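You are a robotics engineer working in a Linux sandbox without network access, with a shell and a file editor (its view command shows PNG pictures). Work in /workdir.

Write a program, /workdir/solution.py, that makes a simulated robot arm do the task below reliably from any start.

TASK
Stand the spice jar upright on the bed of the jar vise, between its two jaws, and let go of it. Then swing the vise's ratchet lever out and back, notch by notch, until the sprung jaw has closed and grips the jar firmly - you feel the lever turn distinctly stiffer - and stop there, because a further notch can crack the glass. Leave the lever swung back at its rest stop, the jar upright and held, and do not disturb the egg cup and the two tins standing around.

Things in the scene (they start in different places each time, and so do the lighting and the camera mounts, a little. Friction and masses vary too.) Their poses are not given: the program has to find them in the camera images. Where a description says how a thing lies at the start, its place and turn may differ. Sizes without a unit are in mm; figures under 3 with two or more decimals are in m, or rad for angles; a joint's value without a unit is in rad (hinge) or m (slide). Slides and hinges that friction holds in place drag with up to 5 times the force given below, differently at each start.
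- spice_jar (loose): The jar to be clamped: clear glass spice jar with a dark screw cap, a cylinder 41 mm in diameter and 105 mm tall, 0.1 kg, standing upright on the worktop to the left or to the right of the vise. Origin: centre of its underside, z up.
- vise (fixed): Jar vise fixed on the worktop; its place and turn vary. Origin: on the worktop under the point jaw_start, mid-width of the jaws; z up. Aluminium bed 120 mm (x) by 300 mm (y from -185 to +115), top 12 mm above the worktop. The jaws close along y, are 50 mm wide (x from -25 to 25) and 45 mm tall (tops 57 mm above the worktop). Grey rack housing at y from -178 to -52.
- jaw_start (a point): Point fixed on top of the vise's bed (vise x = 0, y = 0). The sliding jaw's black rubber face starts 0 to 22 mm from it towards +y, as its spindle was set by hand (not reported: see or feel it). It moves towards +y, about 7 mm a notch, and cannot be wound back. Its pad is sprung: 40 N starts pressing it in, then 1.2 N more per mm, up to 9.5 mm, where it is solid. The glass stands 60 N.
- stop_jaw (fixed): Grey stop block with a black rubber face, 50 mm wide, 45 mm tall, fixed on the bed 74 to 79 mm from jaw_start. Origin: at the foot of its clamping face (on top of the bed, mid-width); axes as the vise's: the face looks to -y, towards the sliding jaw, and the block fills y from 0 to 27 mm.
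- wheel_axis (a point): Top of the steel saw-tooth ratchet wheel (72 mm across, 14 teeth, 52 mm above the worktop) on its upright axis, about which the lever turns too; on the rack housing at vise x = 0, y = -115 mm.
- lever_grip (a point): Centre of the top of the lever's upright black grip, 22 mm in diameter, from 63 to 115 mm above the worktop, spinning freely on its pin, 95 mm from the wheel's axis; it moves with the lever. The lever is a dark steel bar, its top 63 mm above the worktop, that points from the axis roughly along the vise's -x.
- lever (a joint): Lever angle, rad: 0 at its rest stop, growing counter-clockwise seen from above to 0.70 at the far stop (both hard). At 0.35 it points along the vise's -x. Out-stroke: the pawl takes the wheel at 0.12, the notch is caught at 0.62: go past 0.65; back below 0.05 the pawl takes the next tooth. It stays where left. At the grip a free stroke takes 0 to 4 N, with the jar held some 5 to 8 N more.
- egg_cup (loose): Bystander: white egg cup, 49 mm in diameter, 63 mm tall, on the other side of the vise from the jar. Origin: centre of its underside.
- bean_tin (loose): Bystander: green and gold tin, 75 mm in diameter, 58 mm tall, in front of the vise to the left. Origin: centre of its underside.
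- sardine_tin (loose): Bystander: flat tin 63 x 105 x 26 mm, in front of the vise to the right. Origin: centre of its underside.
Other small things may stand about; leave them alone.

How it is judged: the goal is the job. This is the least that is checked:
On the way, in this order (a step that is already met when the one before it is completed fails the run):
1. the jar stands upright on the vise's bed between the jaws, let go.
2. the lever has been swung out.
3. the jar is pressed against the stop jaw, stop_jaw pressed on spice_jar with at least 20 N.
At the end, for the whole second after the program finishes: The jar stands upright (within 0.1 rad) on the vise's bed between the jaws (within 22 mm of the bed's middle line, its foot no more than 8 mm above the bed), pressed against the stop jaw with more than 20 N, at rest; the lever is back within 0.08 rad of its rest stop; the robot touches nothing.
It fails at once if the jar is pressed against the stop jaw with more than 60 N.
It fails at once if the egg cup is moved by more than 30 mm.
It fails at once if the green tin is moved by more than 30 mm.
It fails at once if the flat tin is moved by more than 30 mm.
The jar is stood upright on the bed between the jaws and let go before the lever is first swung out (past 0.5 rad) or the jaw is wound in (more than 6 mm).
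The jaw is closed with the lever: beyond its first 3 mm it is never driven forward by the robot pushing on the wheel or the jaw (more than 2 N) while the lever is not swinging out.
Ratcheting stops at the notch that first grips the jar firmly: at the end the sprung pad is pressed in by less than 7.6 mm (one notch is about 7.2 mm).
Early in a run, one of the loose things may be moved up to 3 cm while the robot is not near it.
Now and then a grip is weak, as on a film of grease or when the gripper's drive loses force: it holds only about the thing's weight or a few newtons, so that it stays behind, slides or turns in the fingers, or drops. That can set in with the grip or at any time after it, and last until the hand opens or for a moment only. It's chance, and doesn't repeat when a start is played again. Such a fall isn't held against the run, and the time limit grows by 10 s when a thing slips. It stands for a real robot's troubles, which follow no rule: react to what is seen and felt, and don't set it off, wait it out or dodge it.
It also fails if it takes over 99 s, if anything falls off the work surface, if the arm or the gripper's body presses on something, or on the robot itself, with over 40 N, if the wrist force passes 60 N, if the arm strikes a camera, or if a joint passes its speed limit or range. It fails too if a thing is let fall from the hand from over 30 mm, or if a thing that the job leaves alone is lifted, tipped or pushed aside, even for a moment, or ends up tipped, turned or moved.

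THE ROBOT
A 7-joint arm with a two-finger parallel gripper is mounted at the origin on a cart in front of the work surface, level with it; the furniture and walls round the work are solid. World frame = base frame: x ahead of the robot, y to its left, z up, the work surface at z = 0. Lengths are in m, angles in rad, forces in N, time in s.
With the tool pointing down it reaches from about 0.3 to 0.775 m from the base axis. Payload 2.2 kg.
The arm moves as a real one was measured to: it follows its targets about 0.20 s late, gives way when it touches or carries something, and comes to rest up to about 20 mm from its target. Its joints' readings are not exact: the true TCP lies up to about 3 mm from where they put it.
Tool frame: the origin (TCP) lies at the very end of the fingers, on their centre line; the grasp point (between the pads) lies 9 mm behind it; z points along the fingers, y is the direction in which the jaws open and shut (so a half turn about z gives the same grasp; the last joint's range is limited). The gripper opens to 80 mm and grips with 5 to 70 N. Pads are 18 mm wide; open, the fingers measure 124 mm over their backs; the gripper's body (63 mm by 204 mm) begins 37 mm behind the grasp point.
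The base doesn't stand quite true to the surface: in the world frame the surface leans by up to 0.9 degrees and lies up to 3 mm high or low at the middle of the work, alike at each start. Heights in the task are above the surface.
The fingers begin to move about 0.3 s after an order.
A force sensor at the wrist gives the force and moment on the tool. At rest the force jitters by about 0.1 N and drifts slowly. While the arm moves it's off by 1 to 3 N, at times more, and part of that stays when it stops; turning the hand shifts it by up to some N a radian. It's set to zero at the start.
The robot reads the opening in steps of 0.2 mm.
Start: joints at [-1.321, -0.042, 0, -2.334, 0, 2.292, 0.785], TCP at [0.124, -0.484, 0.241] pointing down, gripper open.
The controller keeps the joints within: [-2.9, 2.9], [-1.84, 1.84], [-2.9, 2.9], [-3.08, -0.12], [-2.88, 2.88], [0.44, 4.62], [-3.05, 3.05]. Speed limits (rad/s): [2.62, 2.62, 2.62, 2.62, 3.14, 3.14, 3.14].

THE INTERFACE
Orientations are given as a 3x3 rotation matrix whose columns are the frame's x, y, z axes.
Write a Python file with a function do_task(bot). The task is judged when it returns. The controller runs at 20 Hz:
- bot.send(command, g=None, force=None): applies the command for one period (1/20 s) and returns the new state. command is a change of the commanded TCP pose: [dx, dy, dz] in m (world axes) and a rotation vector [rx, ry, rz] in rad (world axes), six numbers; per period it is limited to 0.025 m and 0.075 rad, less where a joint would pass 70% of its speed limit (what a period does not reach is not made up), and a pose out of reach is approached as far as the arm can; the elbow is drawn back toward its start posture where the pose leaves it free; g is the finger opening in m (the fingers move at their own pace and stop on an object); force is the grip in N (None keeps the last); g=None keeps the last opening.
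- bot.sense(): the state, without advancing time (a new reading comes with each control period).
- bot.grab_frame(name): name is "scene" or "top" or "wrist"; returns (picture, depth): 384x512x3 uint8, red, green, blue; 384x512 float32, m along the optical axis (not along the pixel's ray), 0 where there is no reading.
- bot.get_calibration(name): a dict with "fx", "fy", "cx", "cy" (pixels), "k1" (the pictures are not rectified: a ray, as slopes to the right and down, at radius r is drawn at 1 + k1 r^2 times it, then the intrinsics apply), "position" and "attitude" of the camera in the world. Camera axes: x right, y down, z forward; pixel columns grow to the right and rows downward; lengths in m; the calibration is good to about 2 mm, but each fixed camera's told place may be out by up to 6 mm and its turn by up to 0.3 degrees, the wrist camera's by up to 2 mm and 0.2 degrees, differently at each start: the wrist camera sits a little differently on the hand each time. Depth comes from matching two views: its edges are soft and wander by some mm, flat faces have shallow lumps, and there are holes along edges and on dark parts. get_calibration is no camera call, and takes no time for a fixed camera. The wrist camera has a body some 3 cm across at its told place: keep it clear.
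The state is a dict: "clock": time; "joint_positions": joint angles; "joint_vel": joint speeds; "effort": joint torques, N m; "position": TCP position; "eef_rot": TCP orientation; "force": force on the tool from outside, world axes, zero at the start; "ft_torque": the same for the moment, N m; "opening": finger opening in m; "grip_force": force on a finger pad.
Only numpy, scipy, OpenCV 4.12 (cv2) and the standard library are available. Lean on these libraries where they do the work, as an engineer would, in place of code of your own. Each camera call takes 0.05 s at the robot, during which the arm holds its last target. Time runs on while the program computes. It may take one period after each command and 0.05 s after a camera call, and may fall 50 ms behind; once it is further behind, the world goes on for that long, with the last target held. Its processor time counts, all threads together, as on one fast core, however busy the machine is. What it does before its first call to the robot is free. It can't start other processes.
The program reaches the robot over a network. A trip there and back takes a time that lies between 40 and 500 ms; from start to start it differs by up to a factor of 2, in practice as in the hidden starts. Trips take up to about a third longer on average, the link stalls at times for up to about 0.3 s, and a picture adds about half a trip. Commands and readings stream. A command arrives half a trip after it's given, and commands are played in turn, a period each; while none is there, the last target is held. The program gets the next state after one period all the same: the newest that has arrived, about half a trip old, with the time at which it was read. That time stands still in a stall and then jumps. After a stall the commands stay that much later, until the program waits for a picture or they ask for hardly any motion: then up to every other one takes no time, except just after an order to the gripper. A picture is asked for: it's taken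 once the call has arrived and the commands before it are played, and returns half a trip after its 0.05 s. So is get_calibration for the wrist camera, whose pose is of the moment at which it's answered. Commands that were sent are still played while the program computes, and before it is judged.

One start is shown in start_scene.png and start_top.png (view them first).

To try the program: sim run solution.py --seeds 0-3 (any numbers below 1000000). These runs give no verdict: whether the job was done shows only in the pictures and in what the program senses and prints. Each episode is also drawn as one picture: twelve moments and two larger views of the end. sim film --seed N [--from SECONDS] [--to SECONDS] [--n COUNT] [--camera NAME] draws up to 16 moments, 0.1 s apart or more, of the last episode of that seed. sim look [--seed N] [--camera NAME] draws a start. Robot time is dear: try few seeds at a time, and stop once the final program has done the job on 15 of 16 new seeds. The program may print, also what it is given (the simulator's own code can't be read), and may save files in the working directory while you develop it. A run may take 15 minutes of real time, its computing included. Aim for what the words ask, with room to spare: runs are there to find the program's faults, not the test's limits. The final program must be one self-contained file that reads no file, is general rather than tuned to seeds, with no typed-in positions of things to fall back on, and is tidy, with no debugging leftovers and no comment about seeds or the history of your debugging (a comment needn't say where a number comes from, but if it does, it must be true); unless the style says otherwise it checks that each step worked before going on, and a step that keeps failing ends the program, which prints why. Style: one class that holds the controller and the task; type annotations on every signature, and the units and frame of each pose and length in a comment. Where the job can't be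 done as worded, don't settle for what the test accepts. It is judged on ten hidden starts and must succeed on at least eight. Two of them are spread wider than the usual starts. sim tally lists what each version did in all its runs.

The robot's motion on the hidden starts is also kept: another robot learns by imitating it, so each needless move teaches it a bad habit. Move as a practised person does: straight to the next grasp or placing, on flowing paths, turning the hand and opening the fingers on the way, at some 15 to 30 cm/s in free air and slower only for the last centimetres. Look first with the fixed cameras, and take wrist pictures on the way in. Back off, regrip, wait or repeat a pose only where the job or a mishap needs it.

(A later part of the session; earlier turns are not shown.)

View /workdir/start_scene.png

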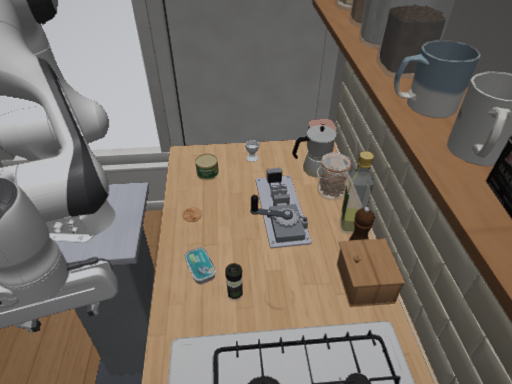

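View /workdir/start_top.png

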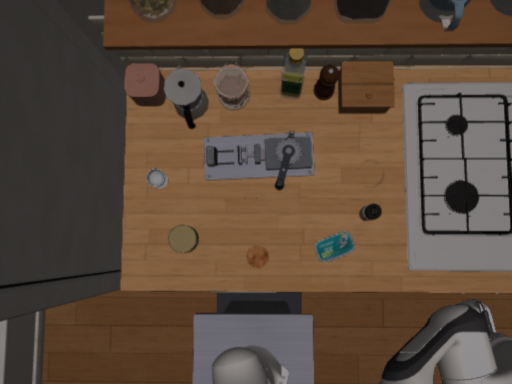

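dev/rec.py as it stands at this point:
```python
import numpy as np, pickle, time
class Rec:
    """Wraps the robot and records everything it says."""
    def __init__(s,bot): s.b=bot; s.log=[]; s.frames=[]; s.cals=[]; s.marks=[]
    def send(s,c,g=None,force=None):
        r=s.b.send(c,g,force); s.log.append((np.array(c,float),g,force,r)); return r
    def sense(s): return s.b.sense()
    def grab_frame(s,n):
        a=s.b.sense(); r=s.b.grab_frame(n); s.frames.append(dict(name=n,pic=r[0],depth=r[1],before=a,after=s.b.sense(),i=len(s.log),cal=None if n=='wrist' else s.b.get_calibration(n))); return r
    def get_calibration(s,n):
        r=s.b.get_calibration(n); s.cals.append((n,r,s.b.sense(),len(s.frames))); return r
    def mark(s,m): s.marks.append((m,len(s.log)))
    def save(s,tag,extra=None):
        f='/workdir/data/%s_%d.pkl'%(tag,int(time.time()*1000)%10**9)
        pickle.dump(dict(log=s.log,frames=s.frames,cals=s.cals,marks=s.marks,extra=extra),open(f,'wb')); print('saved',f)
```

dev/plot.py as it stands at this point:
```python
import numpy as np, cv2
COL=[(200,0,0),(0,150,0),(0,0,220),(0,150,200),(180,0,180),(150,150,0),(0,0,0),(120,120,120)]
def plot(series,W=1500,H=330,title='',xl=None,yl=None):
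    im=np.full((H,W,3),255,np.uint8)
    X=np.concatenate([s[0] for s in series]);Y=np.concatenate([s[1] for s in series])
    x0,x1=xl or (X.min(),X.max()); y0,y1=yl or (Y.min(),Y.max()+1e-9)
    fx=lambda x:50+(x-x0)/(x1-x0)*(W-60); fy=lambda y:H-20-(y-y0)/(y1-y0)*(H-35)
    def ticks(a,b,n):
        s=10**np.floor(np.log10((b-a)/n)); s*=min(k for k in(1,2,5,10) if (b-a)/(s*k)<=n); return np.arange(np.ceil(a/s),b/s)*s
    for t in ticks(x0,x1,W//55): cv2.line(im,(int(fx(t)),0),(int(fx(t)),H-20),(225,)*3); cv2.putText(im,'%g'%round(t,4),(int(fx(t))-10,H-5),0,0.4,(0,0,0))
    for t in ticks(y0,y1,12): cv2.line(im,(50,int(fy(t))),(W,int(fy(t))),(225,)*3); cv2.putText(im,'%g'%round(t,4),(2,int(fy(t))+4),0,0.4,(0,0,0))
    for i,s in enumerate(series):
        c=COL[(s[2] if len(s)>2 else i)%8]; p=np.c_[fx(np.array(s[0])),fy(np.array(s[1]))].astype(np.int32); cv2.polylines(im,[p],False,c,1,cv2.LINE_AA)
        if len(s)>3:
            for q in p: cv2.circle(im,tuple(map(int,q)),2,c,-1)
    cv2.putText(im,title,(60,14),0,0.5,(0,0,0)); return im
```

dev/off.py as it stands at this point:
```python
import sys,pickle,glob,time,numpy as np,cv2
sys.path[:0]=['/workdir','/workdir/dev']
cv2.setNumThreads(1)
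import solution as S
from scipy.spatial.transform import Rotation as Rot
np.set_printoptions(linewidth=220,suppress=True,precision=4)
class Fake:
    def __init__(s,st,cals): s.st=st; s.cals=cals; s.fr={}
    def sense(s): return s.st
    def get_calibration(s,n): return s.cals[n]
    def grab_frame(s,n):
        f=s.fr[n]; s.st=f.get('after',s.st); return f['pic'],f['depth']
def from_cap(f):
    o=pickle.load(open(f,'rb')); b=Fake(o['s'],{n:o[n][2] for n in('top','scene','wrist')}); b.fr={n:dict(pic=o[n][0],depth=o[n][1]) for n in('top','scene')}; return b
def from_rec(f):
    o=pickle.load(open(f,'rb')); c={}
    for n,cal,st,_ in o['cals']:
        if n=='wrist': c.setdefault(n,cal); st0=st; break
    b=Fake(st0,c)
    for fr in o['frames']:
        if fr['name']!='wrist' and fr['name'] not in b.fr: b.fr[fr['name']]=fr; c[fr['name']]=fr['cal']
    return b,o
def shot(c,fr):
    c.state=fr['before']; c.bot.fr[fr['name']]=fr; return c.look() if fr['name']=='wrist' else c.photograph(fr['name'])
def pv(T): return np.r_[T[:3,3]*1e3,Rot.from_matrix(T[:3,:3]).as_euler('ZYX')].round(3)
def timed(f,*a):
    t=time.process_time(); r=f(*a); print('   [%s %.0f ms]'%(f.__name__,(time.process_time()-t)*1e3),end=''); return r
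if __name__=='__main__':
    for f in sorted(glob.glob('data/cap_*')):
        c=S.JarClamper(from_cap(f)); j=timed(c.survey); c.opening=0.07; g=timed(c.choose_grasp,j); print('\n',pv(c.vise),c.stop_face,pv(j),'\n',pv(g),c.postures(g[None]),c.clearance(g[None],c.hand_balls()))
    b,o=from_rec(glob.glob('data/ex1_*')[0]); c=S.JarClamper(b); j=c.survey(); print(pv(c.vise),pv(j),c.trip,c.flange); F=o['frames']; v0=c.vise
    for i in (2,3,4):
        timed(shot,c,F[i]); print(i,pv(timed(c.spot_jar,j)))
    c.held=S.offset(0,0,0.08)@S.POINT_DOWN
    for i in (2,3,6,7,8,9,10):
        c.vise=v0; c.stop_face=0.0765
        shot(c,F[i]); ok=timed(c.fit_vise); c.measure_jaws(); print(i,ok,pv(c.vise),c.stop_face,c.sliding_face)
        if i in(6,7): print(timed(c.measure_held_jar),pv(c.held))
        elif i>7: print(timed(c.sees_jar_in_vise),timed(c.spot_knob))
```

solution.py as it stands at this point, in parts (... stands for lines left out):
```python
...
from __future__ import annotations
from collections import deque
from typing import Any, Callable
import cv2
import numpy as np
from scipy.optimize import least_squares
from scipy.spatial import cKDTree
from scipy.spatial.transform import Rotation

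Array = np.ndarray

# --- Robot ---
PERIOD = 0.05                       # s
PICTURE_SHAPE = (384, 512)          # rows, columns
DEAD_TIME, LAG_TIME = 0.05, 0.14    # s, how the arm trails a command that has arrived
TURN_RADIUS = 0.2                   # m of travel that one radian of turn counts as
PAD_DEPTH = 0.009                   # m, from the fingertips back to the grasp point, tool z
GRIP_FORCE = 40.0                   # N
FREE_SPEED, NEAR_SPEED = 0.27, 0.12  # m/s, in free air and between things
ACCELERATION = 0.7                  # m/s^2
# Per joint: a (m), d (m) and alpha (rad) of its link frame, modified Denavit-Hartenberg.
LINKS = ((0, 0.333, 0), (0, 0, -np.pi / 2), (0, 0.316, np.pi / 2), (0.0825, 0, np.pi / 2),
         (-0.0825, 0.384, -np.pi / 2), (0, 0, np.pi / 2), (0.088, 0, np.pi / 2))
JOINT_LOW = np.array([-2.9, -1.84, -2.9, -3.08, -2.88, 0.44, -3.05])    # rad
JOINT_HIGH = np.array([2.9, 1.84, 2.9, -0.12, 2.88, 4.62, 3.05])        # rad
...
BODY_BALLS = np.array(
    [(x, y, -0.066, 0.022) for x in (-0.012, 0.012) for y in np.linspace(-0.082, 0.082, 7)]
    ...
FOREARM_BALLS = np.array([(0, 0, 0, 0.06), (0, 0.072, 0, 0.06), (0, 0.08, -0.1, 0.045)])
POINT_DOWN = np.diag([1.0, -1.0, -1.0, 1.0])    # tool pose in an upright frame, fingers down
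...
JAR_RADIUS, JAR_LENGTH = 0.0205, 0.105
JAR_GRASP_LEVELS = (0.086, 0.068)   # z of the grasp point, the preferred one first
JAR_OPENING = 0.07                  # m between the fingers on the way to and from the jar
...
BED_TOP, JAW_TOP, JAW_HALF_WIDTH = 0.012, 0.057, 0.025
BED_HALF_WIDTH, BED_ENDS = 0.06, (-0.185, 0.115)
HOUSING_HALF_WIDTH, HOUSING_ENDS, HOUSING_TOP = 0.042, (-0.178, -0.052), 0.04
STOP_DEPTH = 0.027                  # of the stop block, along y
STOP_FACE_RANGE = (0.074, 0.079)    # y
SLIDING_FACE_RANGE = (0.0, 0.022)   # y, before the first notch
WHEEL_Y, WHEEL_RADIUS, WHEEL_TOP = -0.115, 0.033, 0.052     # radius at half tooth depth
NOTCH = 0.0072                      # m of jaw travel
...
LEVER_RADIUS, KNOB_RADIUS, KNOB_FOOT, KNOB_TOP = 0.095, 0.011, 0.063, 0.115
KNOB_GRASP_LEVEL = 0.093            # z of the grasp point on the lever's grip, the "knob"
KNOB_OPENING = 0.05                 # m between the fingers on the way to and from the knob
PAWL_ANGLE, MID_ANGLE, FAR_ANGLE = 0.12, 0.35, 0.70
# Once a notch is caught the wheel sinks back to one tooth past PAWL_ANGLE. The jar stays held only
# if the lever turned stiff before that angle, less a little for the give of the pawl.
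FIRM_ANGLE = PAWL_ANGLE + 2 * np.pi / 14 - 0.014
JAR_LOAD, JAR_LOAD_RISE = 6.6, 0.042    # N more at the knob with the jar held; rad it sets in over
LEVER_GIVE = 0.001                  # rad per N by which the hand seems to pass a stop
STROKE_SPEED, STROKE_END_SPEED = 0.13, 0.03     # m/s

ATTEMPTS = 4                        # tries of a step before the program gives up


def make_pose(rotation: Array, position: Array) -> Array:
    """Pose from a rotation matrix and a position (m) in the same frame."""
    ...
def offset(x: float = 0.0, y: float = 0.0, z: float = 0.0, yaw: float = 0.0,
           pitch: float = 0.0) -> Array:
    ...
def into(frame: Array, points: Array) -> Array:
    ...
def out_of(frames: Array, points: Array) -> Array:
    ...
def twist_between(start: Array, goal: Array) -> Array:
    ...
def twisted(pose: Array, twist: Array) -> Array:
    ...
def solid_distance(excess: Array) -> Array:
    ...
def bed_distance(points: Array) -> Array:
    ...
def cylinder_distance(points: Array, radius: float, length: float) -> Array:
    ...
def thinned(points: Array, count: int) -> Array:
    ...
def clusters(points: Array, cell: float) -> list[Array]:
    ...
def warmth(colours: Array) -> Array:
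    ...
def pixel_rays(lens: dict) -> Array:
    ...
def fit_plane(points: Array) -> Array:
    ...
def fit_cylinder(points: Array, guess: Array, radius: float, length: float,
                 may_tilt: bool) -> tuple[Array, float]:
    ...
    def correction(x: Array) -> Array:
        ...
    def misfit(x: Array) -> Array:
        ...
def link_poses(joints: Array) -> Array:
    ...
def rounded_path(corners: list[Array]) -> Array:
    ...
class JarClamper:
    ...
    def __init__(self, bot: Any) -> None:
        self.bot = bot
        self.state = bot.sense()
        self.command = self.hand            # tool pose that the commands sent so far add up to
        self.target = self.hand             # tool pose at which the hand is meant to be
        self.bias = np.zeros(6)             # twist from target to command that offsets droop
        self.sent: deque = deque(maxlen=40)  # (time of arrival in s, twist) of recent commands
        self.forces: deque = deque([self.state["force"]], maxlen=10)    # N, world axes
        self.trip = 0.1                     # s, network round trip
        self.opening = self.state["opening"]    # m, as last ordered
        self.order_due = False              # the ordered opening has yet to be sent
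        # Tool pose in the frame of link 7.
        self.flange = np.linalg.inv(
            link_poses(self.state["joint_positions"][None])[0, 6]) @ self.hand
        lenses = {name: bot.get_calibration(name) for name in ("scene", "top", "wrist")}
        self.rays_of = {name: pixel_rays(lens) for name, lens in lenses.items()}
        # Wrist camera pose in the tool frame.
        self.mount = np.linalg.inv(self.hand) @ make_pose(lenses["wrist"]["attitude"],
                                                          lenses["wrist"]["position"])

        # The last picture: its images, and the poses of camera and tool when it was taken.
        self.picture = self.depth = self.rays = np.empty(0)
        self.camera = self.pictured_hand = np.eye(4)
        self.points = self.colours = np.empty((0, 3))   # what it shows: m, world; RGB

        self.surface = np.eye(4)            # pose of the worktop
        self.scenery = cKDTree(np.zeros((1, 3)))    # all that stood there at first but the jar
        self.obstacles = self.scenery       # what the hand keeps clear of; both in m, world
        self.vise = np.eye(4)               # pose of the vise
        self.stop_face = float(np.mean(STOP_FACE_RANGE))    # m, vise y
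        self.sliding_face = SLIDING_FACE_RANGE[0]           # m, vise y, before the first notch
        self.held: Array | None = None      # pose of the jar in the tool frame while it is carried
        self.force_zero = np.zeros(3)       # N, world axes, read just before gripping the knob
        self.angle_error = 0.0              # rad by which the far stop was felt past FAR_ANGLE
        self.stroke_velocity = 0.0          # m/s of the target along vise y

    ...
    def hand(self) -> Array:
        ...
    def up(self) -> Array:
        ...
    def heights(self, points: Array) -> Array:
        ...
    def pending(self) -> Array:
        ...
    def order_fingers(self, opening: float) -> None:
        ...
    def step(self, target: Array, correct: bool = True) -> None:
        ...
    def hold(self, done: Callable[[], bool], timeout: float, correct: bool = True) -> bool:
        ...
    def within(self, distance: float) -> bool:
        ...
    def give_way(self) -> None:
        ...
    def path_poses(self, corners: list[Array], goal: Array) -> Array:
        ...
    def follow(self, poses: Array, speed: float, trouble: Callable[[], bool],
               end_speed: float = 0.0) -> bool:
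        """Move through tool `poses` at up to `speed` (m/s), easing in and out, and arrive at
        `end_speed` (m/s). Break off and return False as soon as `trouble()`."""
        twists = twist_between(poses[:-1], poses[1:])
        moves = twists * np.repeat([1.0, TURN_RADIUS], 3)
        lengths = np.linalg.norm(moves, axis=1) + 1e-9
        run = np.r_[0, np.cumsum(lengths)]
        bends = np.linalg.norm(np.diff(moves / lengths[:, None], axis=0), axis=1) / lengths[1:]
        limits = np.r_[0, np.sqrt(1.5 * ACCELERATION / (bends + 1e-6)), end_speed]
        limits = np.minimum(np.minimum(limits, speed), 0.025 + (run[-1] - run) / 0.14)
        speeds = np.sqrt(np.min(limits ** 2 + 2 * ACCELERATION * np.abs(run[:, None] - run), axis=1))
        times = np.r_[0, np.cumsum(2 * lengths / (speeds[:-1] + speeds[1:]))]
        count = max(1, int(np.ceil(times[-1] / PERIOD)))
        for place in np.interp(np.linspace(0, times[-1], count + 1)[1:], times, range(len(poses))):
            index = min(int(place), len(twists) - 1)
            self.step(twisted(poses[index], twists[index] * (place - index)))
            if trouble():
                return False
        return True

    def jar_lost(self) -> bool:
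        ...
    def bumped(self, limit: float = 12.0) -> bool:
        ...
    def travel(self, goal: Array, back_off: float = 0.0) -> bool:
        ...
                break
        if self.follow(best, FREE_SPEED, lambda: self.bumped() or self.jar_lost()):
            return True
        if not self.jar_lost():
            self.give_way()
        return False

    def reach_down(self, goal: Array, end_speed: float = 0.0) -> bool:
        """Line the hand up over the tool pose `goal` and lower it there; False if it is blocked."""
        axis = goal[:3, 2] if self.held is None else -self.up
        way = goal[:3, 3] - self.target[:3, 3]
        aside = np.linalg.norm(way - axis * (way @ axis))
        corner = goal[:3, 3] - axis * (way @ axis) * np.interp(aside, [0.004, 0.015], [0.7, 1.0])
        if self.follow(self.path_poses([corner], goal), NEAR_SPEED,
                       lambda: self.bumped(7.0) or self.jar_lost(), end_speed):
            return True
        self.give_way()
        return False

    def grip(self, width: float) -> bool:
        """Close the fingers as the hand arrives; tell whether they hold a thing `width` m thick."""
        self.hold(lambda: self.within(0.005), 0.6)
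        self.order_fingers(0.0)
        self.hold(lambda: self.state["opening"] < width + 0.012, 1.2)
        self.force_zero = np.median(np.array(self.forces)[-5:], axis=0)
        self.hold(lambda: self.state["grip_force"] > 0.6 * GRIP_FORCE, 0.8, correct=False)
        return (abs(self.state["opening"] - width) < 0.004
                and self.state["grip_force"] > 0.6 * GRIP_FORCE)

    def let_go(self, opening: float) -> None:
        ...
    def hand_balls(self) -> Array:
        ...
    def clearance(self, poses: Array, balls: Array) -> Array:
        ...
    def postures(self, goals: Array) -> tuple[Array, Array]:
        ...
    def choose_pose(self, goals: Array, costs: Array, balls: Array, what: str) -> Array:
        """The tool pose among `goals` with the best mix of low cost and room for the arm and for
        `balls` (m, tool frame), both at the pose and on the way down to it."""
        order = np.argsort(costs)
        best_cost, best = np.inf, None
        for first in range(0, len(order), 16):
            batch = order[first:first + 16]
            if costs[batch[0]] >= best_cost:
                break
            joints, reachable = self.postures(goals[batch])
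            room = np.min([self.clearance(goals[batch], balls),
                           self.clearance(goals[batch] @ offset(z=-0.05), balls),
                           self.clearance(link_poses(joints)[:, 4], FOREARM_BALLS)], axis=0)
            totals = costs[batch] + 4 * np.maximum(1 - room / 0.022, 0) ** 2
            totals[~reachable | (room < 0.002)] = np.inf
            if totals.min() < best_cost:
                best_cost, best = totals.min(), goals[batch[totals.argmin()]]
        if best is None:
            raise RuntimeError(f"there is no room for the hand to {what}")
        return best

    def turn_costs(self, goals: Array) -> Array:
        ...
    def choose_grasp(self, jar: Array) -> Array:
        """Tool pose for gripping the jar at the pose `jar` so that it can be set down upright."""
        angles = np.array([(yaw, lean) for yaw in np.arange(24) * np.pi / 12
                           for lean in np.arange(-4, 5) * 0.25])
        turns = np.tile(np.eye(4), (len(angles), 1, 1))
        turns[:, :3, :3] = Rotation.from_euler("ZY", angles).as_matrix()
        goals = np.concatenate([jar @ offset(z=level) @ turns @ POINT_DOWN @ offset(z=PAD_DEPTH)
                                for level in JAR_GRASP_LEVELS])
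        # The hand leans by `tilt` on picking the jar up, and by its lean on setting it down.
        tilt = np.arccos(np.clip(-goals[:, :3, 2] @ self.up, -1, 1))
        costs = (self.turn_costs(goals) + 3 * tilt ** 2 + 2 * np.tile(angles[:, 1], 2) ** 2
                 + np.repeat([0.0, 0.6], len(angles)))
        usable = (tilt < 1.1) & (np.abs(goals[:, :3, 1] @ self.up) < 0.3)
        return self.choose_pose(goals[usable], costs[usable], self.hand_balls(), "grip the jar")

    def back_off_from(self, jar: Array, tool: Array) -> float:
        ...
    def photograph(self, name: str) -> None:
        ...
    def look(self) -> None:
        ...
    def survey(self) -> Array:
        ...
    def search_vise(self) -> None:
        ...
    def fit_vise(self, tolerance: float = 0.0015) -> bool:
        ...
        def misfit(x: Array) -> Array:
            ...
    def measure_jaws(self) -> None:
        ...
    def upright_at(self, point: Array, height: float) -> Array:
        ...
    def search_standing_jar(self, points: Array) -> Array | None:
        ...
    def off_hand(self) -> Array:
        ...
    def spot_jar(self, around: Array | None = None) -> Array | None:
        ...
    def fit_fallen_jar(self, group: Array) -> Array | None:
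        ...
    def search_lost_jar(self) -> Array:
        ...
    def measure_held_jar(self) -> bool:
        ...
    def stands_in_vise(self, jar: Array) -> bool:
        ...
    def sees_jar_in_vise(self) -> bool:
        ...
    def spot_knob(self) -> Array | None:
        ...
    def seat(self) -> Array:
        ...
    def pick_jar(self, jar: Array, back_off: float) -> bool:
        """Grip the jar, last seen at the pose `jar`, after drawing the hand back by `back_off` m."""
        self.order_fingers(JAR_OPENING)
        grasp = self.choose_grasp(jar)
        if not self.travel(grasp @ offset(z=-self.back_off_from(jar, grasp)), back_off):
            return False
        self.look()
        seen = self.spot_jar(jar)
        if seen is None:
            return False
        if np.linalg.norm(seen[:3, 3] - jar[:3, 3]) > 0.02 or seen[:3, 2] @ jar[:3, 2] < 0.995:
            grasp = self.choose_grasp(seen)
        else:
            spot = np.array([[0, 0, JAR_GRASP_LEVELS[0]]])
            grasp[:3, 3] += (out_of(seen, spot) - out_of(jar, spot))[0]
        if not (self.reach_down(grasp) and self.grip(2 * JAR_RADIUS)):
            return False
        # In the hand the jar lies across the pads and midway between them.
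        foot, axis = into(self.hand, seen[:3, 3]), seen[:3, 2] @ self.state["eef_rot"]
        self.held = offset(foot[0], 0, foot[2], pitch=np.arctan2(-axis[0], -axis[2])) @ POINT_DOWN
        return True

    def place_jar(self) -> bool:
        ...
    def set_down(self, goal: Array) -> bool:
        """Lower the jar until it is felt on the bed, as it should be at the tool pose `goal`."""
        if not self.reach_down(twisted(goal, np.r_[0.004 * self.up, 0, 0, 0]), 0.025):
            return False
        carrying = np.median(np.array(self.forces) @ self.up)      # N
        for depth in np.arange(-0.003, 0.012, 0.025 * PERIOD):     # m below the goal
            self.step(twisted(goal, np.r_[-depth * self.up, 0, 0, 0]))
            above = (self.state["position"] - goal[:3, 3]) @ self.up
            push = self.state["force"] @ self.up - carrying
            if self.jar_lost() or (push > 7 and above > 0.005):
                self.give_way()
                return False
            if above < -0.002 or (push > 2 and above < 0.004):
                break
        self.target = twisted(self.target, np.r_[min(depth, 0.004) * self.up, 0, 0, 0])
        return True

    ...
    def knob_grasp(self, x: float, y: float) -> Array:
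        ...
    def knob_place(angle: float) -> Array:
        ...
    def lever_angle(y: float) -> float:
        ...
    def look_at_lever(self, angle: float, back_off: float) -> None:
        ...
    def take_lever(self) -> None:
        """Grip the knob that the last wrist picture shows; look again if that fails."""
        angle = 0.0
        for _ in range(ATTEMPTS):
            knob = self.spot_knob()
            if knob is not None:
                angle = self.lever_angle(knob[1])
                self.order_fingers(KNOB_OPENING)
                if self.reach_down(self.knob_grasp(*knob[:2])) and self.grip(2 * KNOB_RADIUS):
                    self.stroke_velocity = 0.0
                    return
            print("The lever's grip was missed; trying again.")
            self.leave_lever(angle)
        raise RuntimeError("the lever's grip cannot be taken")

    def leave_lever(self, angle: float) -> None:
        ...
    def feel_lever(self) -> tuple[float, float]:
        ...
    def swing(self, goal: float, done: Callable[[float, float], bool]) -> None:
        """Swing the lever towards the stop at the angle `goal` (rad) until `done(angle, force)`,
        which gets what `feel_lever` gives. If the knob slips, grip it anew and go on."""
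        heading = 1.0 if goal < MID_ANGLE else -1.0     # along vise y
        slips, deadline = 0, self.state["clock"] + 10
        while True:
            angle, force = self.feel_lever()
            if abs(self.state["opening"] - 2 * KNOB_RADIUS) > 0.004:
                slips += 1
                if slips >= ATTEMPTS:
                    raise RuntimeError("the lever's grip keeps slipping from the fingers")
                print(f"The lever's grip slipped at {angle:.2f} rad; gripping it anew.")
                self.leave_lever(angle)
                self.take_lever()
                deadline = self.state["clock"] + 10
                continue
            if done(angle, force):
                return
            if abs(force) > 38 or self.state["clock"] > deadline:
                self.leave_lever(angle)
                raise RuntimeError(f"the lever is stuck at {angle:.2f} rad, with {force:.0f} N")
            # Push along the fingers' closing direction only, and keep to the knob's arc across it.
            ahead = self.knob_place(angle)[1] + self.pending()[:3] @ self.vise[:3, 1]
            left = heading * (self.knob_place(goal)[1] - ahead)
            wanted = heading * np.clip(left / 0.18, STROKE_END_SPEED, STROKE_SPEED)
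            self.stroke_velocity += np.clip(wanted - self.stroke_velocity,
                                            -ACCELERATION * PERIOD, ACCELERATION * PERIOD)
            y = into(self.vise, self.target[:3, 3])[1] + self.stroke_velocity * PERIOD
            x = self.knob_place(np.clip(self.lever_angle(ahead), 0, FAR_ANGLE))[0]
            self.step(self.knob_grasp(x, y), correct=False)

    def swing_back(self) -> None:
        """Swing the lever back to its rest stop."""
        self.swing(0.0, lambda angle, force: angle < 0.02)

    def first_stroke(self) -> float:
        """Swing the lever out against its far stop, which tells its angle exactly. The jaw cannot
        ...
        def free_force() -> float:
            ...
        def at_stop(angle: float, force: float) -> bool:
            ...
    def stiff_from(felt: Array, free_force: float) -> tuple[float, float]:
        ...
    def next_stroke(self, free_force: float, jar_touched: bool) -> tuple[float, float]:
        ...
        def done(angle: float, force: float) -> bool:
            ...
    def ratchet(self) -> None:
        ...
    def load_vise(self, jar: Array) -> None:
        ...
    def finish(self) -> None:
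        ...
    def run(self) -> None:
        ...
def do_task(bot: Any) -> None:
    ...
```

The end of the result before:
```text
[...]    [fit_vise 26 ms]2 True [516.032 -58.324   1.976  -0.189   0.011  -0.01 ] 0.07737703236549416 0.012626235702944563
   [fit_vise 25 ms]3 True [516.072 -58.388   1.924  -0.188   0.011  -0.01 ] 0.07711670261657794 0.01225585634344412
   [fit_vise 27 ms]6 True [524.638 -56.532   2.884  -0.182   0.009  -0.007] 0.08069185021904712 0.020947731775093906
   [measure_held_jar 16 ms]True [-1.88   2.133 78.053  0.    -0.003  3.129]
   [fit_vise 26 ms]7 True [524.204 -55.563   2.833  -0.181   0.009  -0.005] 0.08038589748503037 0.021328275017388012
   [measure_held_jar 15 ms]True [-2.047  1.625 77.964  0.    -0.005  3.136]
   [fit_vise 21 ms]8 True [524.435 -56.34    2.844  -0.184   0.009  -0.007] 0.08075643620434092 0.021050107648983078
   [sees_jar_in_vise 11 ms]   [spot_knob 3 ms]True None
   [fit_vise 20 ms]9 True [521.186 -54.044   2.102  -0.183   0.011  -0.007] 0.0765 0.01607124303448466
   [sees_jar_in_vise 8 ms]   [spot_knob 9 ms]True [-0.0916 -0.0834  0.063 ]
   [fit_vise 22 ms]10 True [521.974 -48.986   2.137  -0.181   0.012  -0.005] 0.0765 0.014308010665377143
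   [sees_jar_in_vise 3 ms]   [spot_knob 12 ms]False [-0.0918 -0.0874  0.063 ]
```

```bash
cd /workdir; python3 - <<'E'
s=open('solution.py').read()
def rep(x,y):
    global s
    assert s.count(x)==1,x
    s=s.replace(x,y)
rep("for lean in np.arange(-4, 5) * 0.25])","for lean in np.arange(-7, 8) * 0.15])")
rep('''            joints, reachable = self.postures(goals[batch])
            room = np.min([self.clearance(goals[batch], balls),
                           self.clearance(goals[batch] @ offset(z=-0.05), balls),
                           self.clearance(link_poses(joints)[:, 4], FOREARM_BALLS)], axis=0)
''','''            room = self.clearance(goals[batch], balls)
            batch, room = batch[room > 0.002], room[room > 0.002]
            if len(batch) == 0:
                continue
            joints, reachable = self.postures(goals[batch])
            room = np.min([room, self.clearance(goals[batch] @ offset(z=-0.05), balls),
                           self.clearance(link_poses(joints)[:, 4], FOREARM_BALLS)], axis=0)
''')
rep("range(0, len(order), 16)","range(0, len(order), 24)"); rep("first + 16]","first + 24]")
rep('''        if np.linalg.norm(seen[:3, 3] - jar[:3, 3]) > 0.02 or seen[:3, 2] @ jar[:3, 2] < 0.995:
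            grasp = self.choose_grasp(seen)
        else:
            spot = np.array([[0, 0, JAR_GRASP_LEVELS[0]]])
            grasp[:3, 3] += (out_of(seen, spot) - out_of(jar, spot))[0]
''','''        planned, turn = grasp, Rotation.align_vectors([seen[:3, 2]], [jar[:3, 2]])[0]
        grasp = twisted(jar, np.r_[seen[:3, 3] - jar[:3, 3], turn.as_rotvec()]) @ (
            np.linalg.inv(jar) @ planned)
        before, after = self.clearance(np.array([planned, grasp]), self.hand_balls())
        if turn.magnitude() > 0.2 or after < min(0.015, before - 0.005):
            grasp = self.choose_grasp(seen)
''')
rep("self.stop_face = float(np.mean(STOP_FACE_RANGE))    # m, vise y","self.stop_face = STOP_FACE_RANGE[0]                 # m, vise y")
open('solution.py','w').write(s)
E
cat > dev/run.py <<'E'
import sys; sys.path[:0]=['/workdir/dev','/workdir']
import numpy as np, functools, traceback
import solution as S
from rec import Rec
HOOK=None
def do_task(bot):
    b=Rec(bot); calls=[]; targets=[]
    class T(S.JarClamper):
        def step(s,target,correct=True):
            super().step(target,correct); targets.append((target,s.bias.copy()))
    def wrap(n):
        f=getattr(S.JarClamper,n)
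        def g(s,*a,**k):
            i=len(b.log); t=s.state['clock']; r=f(s,*a,**k)
            calls.append((n,i,len(b.log),t,s.state['clock'],r if not callable(r) else None,dict(vise=s.vise.copy(),held=s.held,stop=s.stop_face,slide=s.sliding_face,zero=s.force_zero,aerr=s.angle_error,frames=len(b.frames),trip=s.trip)))
            return r
        setattr(T,n,g)
    for n in 'survey choose_pose travel reach_down grip let_go look spot_jar fit_vise measure_jaws measure_held_jar set_down sees_jar_in_vise spot_knob swing first_stroke next_stroke search_lost_jar give_way pick_jar place_jar'.split(): wrap(n)
    try:
        c=T(b)
        if HOOK: HOOK(c,b)
        c.run()
    except RuntimeError as e: print('Stopped',e)
    except Exception: print(traceback.format_exc())
    finally: b.save('run',dict(calls=calls,targets=targets))
E
sim run dev/run.py --seeds 0-1
```

```text
seed 0: ran (22.33 s, 0.17 s of it while the program computed)
  peaks (forces smoothed over 0.04 s; joint_speed as a share of its limit): {'wrist_N': 16.69, 'joint_speed': 0.24}
  printed:
    Notch 1: free at 5.0 N; the jaw had 21.4 mm to go.
    Notch 2: free at 4.5 N.
    Notch 3: stiff from 0.394 rad.
    The jar is clamped; the lever rests at 0.005 rad.
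    saved /workdir/data/run_214765658.pkl
seed 1: ran (32.66 s, 0.4 s of it while the program computed)
  peaks (forces smoothed over 0.04 s; joint_speed as a share of its limit): {'wrist_N': 15.88, 'joint_speed': 0.51}
  printed:
    Notch 1: free at 3.5 N; the jaw had 34.5 mm to go.
    Notch 2: free at 3.8 N.
    Notch 3: free at 3.6 N.
    Notch 4: free at 3.4 N.
    Notch 5: stiff from 0.586 rad.
    Notch 6: stiff from 0.156 rad.
    The jar is clamped; the lever rests at -0.006 rad.
    saved /workdir/data/run_214773733.pkl
seed 0 drawn, picture: /workdir/pics/film_7_0.png
seed 1 drawn, picture: /workdir/pics/film_7_1.png
2 run
```

View /workdir/pics/film_7_1.png

```bash
cd /workdir; cat > dev/an.py <<'E'
from off import *
from plot import plot
def load(f):
    o=pickle.load(open(f,'rb')); L=o['log']; g=lambda k:np.array([l[3][k] for l in L])
    return o,g
def lever(o,g):
    calls=o['extra']['calls']; sw=[c for c in calls if c[0]=='swing']; out=[]
    if not sw: return out
    last=calls[-1][6]; p=g('position')-0.009*g('eef_rot')[:,:,2]; F=g('force')
    for k,c in enumerate(sw):
        V=c[6]['vise']; y=S.into(V,p[c[1]:c[2]])[:,1]; a=0.35+np.arcsin((-0.115-y)/0.095)-last['aerr']
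        Fl=(c[6]['zero']-F[c[1]:c[2]])@V[:3,:3]; f=Fl[:,0]*np.sin(a-.35)-Fl[:,1]*np.cos(a-.35); out.append((a,f,k//2,1))
    return out
if __name__=='__main__':
    o,g=load(sys.argv[1]); t=g('clock');p=g('position');F=g('force')
    T=np.array([x[0][:3,3] for x in o['extra']['targets']]); B=np.array([x[1] for x in o['extra']['targets']])
    for c in sorted(o['extra']['calls'],key=lambda c:(c[3],-c[4])):
        r=c[5]; r=pv(r) if isinstance(r,np.ndarray) and r.shape==(4,4) else r
        x=''
        if c[0]=='fit_vise' or c[0]=='survey': x=pv(c[6]['vise'])
        if c[0] in('measure_held_jar','pick_jar') and c[6]['held'] is not None: x=pv(c[6]['held'])
        if c[0]=='measure_jaws': x=(c[6]['stop'],c[6]['slide'])
        if c[0]=='first_stroke': x=c[6]['aerr']
        if c[0] in('grip','set_down','reach_down','travel'): i=c[2]-1; x=((T[i]-p[i])*1e3).round(1)
        print('%6.2f %6.2f %-16s'%(c[3],c[4],c[0]),r,x)
    v=np.linalg.norm(np.diff(p,axis=0),axis=1)/np.maximum(np.diff(t),0.04)
    ims=[plot([(t[1:],v),(t,g('opening')),(t,p[:,2])],title='speed, opening, z'),plot([(t,(T-p)[:,k]*1e3) for k in range(3)],yl=(-20,20),title='target-p'),plot([(t,F[:,k]) for k in range(3)],title='F')]
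    lv=lever(o,g)
    if lv: ims.append(plot(lv,H=550,title='lever'))
    cv2.imwrite('data/p.png',np.vstack(ims))
E
python3 dev/an.py data/run_214773733.pkl
```

View /workdir/data/p.png

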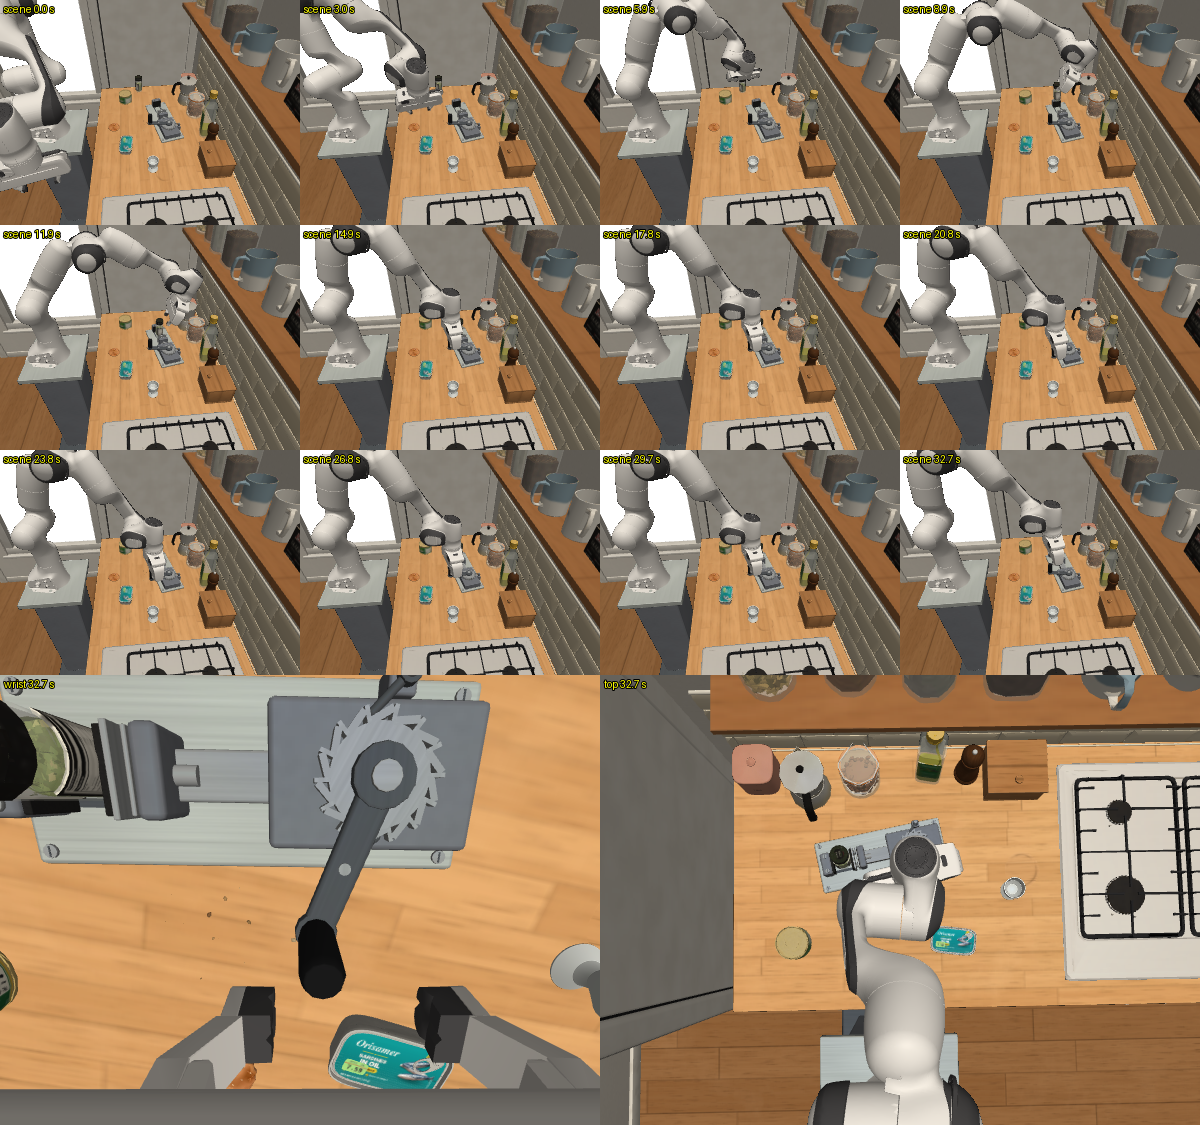

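```text
  0.00   0.48 survey           [449.738 320.813   3.739   0.197   0.012   0.006] [558.327  51.676   1.301   0.197   0.012   0.006]
  0.48   6.49 pick_jar         True [48.467  0.    61.812  0.     0.604  3.142]
  0.48   4.53 travel           True [ 9.2 27.4 -4.5]
  0.48   0.48 fit_vise         True [558.314  51.68    0.276   0.197   0.012   0.006]
  0.48   0.48 choose_pose      [449.79  325.487  82.336  -1.382   0.606   3.127] 
  4.53   4.73 look             None 
  4.73   5.53 reach_down       True [ -1.4  12.4 -20.7]
  4.73   4.73 spot_jar         [477.978 300.465   4.797   0.197  -0.002  -0.004] 
  5.53   6.49 grip             True [-2.9 -0.3  0.2]
  6.49  10.91 place_jar        True 
  6.49   8.59 travel           True [  4.  -15.4  -6.2]
  6.49   6.49 choose_pose      [543.89   99.387  95.489  -0.067   0.601   3.138] 
  8.69   8.91 look             None 
  8.91  10.35 set_down         True [ -1.7  -0.1 -10.9]
  8.91   9.76 reach_down       True [  4.2   1.3 -26.1]
  8.91   8.91 measure_held_jar True [46.295  0.05  64.312  0.     0.604  3.135]
  8.91   8.91 fit_vise         True [567.383  44.392   2.785   0.229   0.009   0.003]
  8.91   8.91 measure_jaws     None (0.07810542077780461, 0.0025768062996644513)
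 10.35  10.91 let_go           None 
 10.91  12.55 travel           True [-17.9 -19.8   3.3]
 12.55  12.77 look             None 
 12.77  13.53 reach_down       True [  5.5  -4.1 -27.9]
 12.77  12.77 fit_vise         True [565.273  47.111   1.66    0.227   0.012  -0.003]
 12.77  12.77 sees_jar_in_vise True 
 12.77  12.77 spot_knob        [-0.0922 -0.083   0.0628] 
 13.53  14.88 grip             True [-0.3  0.6  0.7]
 14.88  15.93 swing            None 
 14.88  15.93 first_stroke     3.4728140618553422 -0.003186840665073132
 15.93  17.07 swing            None 
 17.07  18.27 swing            None 
 17.07  18.27 next_stroke      (inf, 3.784312867075882) 
 18.27  19.42 swing            None 
 19.42  20.62 swing            None 
 19.42  20.62 next_stroke      (inf, 3.573881314571588) 
 20.62  21.77 swing            None 
 21.77  22.97 swing            None 
 21.77  22.97 next_stroke      (inf, 3.3570972484268387) 
 22.97  24.12 swing            None 
 24.12  25.73 swing            None 
 24.12  25.73 next_stroke      (0.5860000000000004, 3.263671802298045) 
 25.73  27.02 swing            None 
 27.02  28.48 swing            None 
 27.02  28.48 next_stroke      (0.15600000000000006, 4.282039901538904) 
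 28.48  29.77 swing            None 
 29.77  29.98 give_way         None 
 29.98  30.32 let_go           None 
 30.32  31.02 travel           True [-7.   4.4 30.2]
 31.02  31.24 look             None 
 31.24  31.24 spot_knob        [-0.0962 -0.0819  0.0628] 
 31.24  31.24 sees_jar_in_vise True
```

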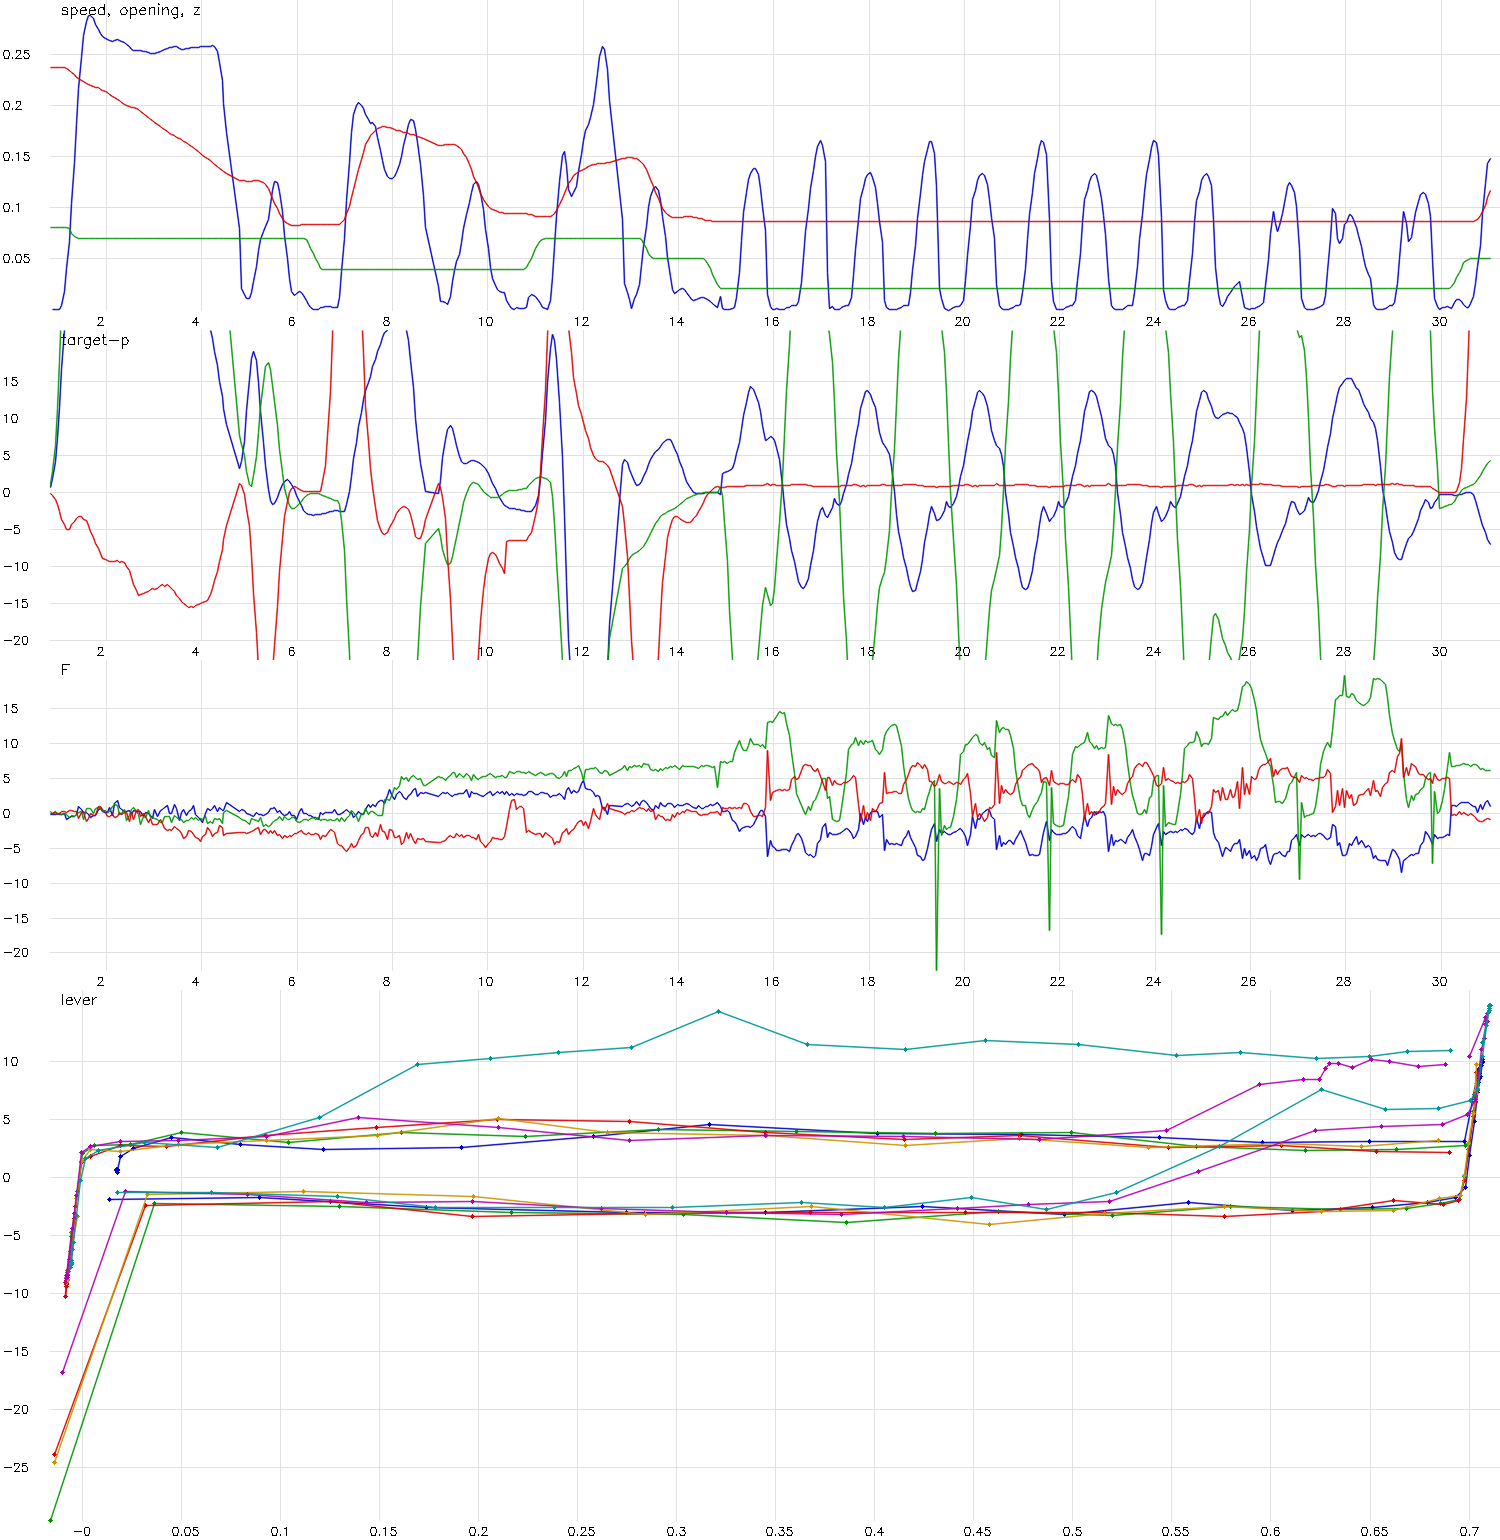

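```bash
cd /workdir; python3 dev/an.py data/run_214765658.pkl | head -22; python3 - <<'E'
s=open('solution.py').read()
def rep(x,y):
    global s
    assert s.count(x)==1,x
    s=s.replace(x,y)
a=s.index("            # Push along the fingers' closing"); b=s.index("    def swing_back")
s=s[:a]+'''            # Push along the fingers' closing direction only, and keep to the knob's arc across it.
            # The knob ends up short of the target by as much as the arm gives under the force.
            y = into(self.vise, self.target[:3, 3])[1]
            bound_for = y - heading * max(0.0, -heading * force) / ARM_STIFFNESS
            left = heading * (self.knob_place(goal + self.angle_error)[1] - bound_for)
            wanted = heading * np.clip(left / 0.25, STROKE_END_SPEED, STROKE_SPEED)
            self.stroke_velocity += np.clip(wanted - self.stroke_velocity,
                                            -ACCELERATION * PERIOD, ACCELERATION * PERIOD)
            soon = self.knob_place(angle)[1] + 0.6 * self.pending()[:3] @ self.vise[:3, 1]
            x = self.knob_place(np.clip(self.lever_angle(soon), 0, FAR_ANGLE))[0]
            self.step(self.knob_grasp(x, y + self.stroke_velocity * PERIOD), correct=False)

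'''+s[b:]
rep("STROKE_SPEED, STROKE_END_SPEED = 0.13, 0.03 ","STROKE_SPEED, STROKE_END_SPEED = 0.13, 0.035")
rep("TURN_RADIUS = 0.2 ","ARM_STIFFNESS = 550.0               # N/m, sideways at the fingertips\nTURN_RADIUS = 0.2 ")
rep('''               end_speed: float = 0.0) -> bool:
        """Move through tool `poses` at up to `speed` (m/s), easing in and out, and arrive at
        `end_speed` (m/s). Break off and return False as soon as `trouble()`."""''','''               end_speed: float = 0.0, may_go_on: Callable[[], bool] = lambda: True) -> bool:
        """Move through tool `poses` at up to `speed` (m/s), easing in and out, and arrive at
        `end_speed` (m/s). Pause briefly unless `may_go_on()`; break off and return False as soon
        as `trouble()`."""''')
rep('''            index = min(int(place), len(twists) - 1)
''','''            if not self.hold(may_go_on, 1.5):
                return False
            index = min(int(place), len(twists) - 1)
''')
a=s.index("    def reach_down"); b=s.index("    def grip(")
s=s[:a]+'''    def reach_down(self, goal: Array, axis: Array, across: Array, play: float,
                   end_speed: float = 0.0) -> bool:
        """Line the hand up over the tool pose `goal` and lower it there along `axis`, into a gap
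        that leaves it `play` (m) in the direction `across` (both world axes). False if it is
        blocked."""
        start = self.target[:3, 3]
        way = goal[:3, 3] - start
        aside = np.linalg.norm(way - axis * (way @ axis))
        corner = goal[:3, 3] - axis * (way @ axis) * np.interp(aside, [0.004, 0.015], [0.75, 1.0])

        def lined_up() -> bool:
            at_mouth = 0.012 < (self.target[:3, 3] - start) @ axis < 0.024
            bound_for = self.state["position"] + self.pending()[:3]
            return not at_mouth or abs((bound_for - goal[:3, 3]) @ across) < play

        if self.follow(self.path_poses([corner], goal), NEAR_SPEED,
                       lambda: self.bumped(7.0) or self.jar_lost(), end_speed, lined_up):
            return True
        self.give_way()
        return False

'''+s[b:]
rep('''    def grip(self, width: float) -> bool:
        """Close the fingers as the hand arrives; tell whether they hold a thing `width` m thick."""
''','''    def grip(self, grasp: Array, width: float) -> bool:
        """Lower the open fingers to the tool pose `grasp` and close them as they arrive; tell
        whether they hold a thing `width` m thick."""
        if not self.reach_down(grasp, grasp[:3, 2], grasp[:3, 1], 0.008):
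            return False
''')
rep("if not (self.reach_down(grasp) and self.grip(2 * JAR_RADIUS)):","if not self.grip(grasp, 2 * JAR_RADIUS):")
rep("if self.reach_down(self.knob_grasp(*knob[:2])) and self.grip(2 * KNOB_RADIUS):","if self.grip(self.knob_grasp(*knob[:2]), 2 * KNOB_RADIUS):")
rep("if not self.reach_down(twisted(goal, np.r_[0.004 * self.up, 0, 0, 0]), 0.025):","if not self.reach_down(twisted(goal, np.r_[0.004 * self.up, 0, 0, 0]), -self.up,\n                               self.vise[:3, 1], 0.003, 0.025):")
open('solution.py','w').write(s)
E
cat > dev/exlag.py <<'E'
import sys; sys.path[:0]=['/workdir/dev','/workdir']
import run, solution as S, numpy as np
def hook(c,b):
    def ratchet():
        c.first_stroke(); c.swing_back()
        for n in range(3): c.next_stroke(3.5,True); c.swing_back()
        def speed(a,e): S.STROKE_SPEED,S.STROKE_END_SPEED=a,e
        speed(0.02,0.02); print(c.next_stroke(3.5,True)); c.swing_back()
        c.swing(0.7,lambda a,f:a>0.25); c.swing_back()
        speed(0.13,0.035); print(c.next_stroke(3.5,True)); speed(0.02,0.02); c.swing_back()
        for v in (0.015,0.05,0.1):
            speed(v,v); c.swing(0.7,lambda a,f:a>0.2); speed(v,min(v,0.035)); c.swing_back()
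    c.ratchet=ratchet
run.HOOK=hook
do_task=run.do_task
E
sim run dev/exlag.py --seeds 1
```

```text
  0.00   0.33 survey           [ 639.95  -236.357    0.282   -0.216    0.012   -0.001] [526.913 -52.834   2.346  -0.216   0.012  -0.001]
  0.33   4.89 pick_jar         True [-13.347   0.     74.483   0.     -0.151   3.142]
  0.33   3.20 travel           True [17.2  5.9 -0.9]
  0.33   0.33 fit_vise         True [526.873 -52.825  -0.716  -0.216   0.012  -0.001]
  0.33   0.33 choose_pose      [ 641.902 -237.373   77.363   -0.738   -0.14     3.134] 
  3.20   3.34 look             None 
  3.34   3.99 reach_down       True [  2.7   1.  -16.2]
  3.34   3.34 spot_jar         [ 634.844 -233.546    2.605   -0.216    0.009   -0.011] 
  3.99   4.89 grip             True [-1.3 -0.5  1.5]
  4.89   8.79 place_jar        True 
  4.89   6.74 travel           True [-0.1  7.  -8.5]
  4.89   4.89 choose_pose      [540.107  -5.588  88.87   -0.214  -0.142   3.13 ] 
  6.89   7.04 look             None 
  7.04   8.29 set_down         True [ 1.4  0.4 -8.5]
  7.04   7.79 reach_down       True [  3.9  -0.9 -21.9]
  7.04   7.04 measure_held_jar True [-12.13    0.958  75.093   0.     -0.144  -3.137]
  7.04   7.04 fit_vise         True [524.874 -56.396   3.271  -0.181   0.009  -0.009]
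  7.04   7.04 measure_jaws     None (0.08065063597737444, 0.01828798532189668)
  8.29   8.79 let_go           None 
  8.79  10.14 travel           True [-23.6 -16.1   3.9]
 10.14  10.33 look             None 
 10.33  11.08 reach_down       True [  5.8  -4.3 -24.9]
seed 1: ran (67.45 s, 0.73 s of it while the program computed)
  peaks (forces smoothed over 0.04 s; joint_speed as a share of its limit): {'wrist_N': 19.85, 'joint_speed': 0.51}
  printed:
    (0.5640000000000004, 3.486429532858609)
    (0.14000000000000004, 4.587242284124291)
    The jar is clamped; the lever rests at -0.004 rad.
    saved /workdir/data/run_214961622.pkl
seed 1 drawn, picture: /workdir/pics/film_8_1.png
1 run
```

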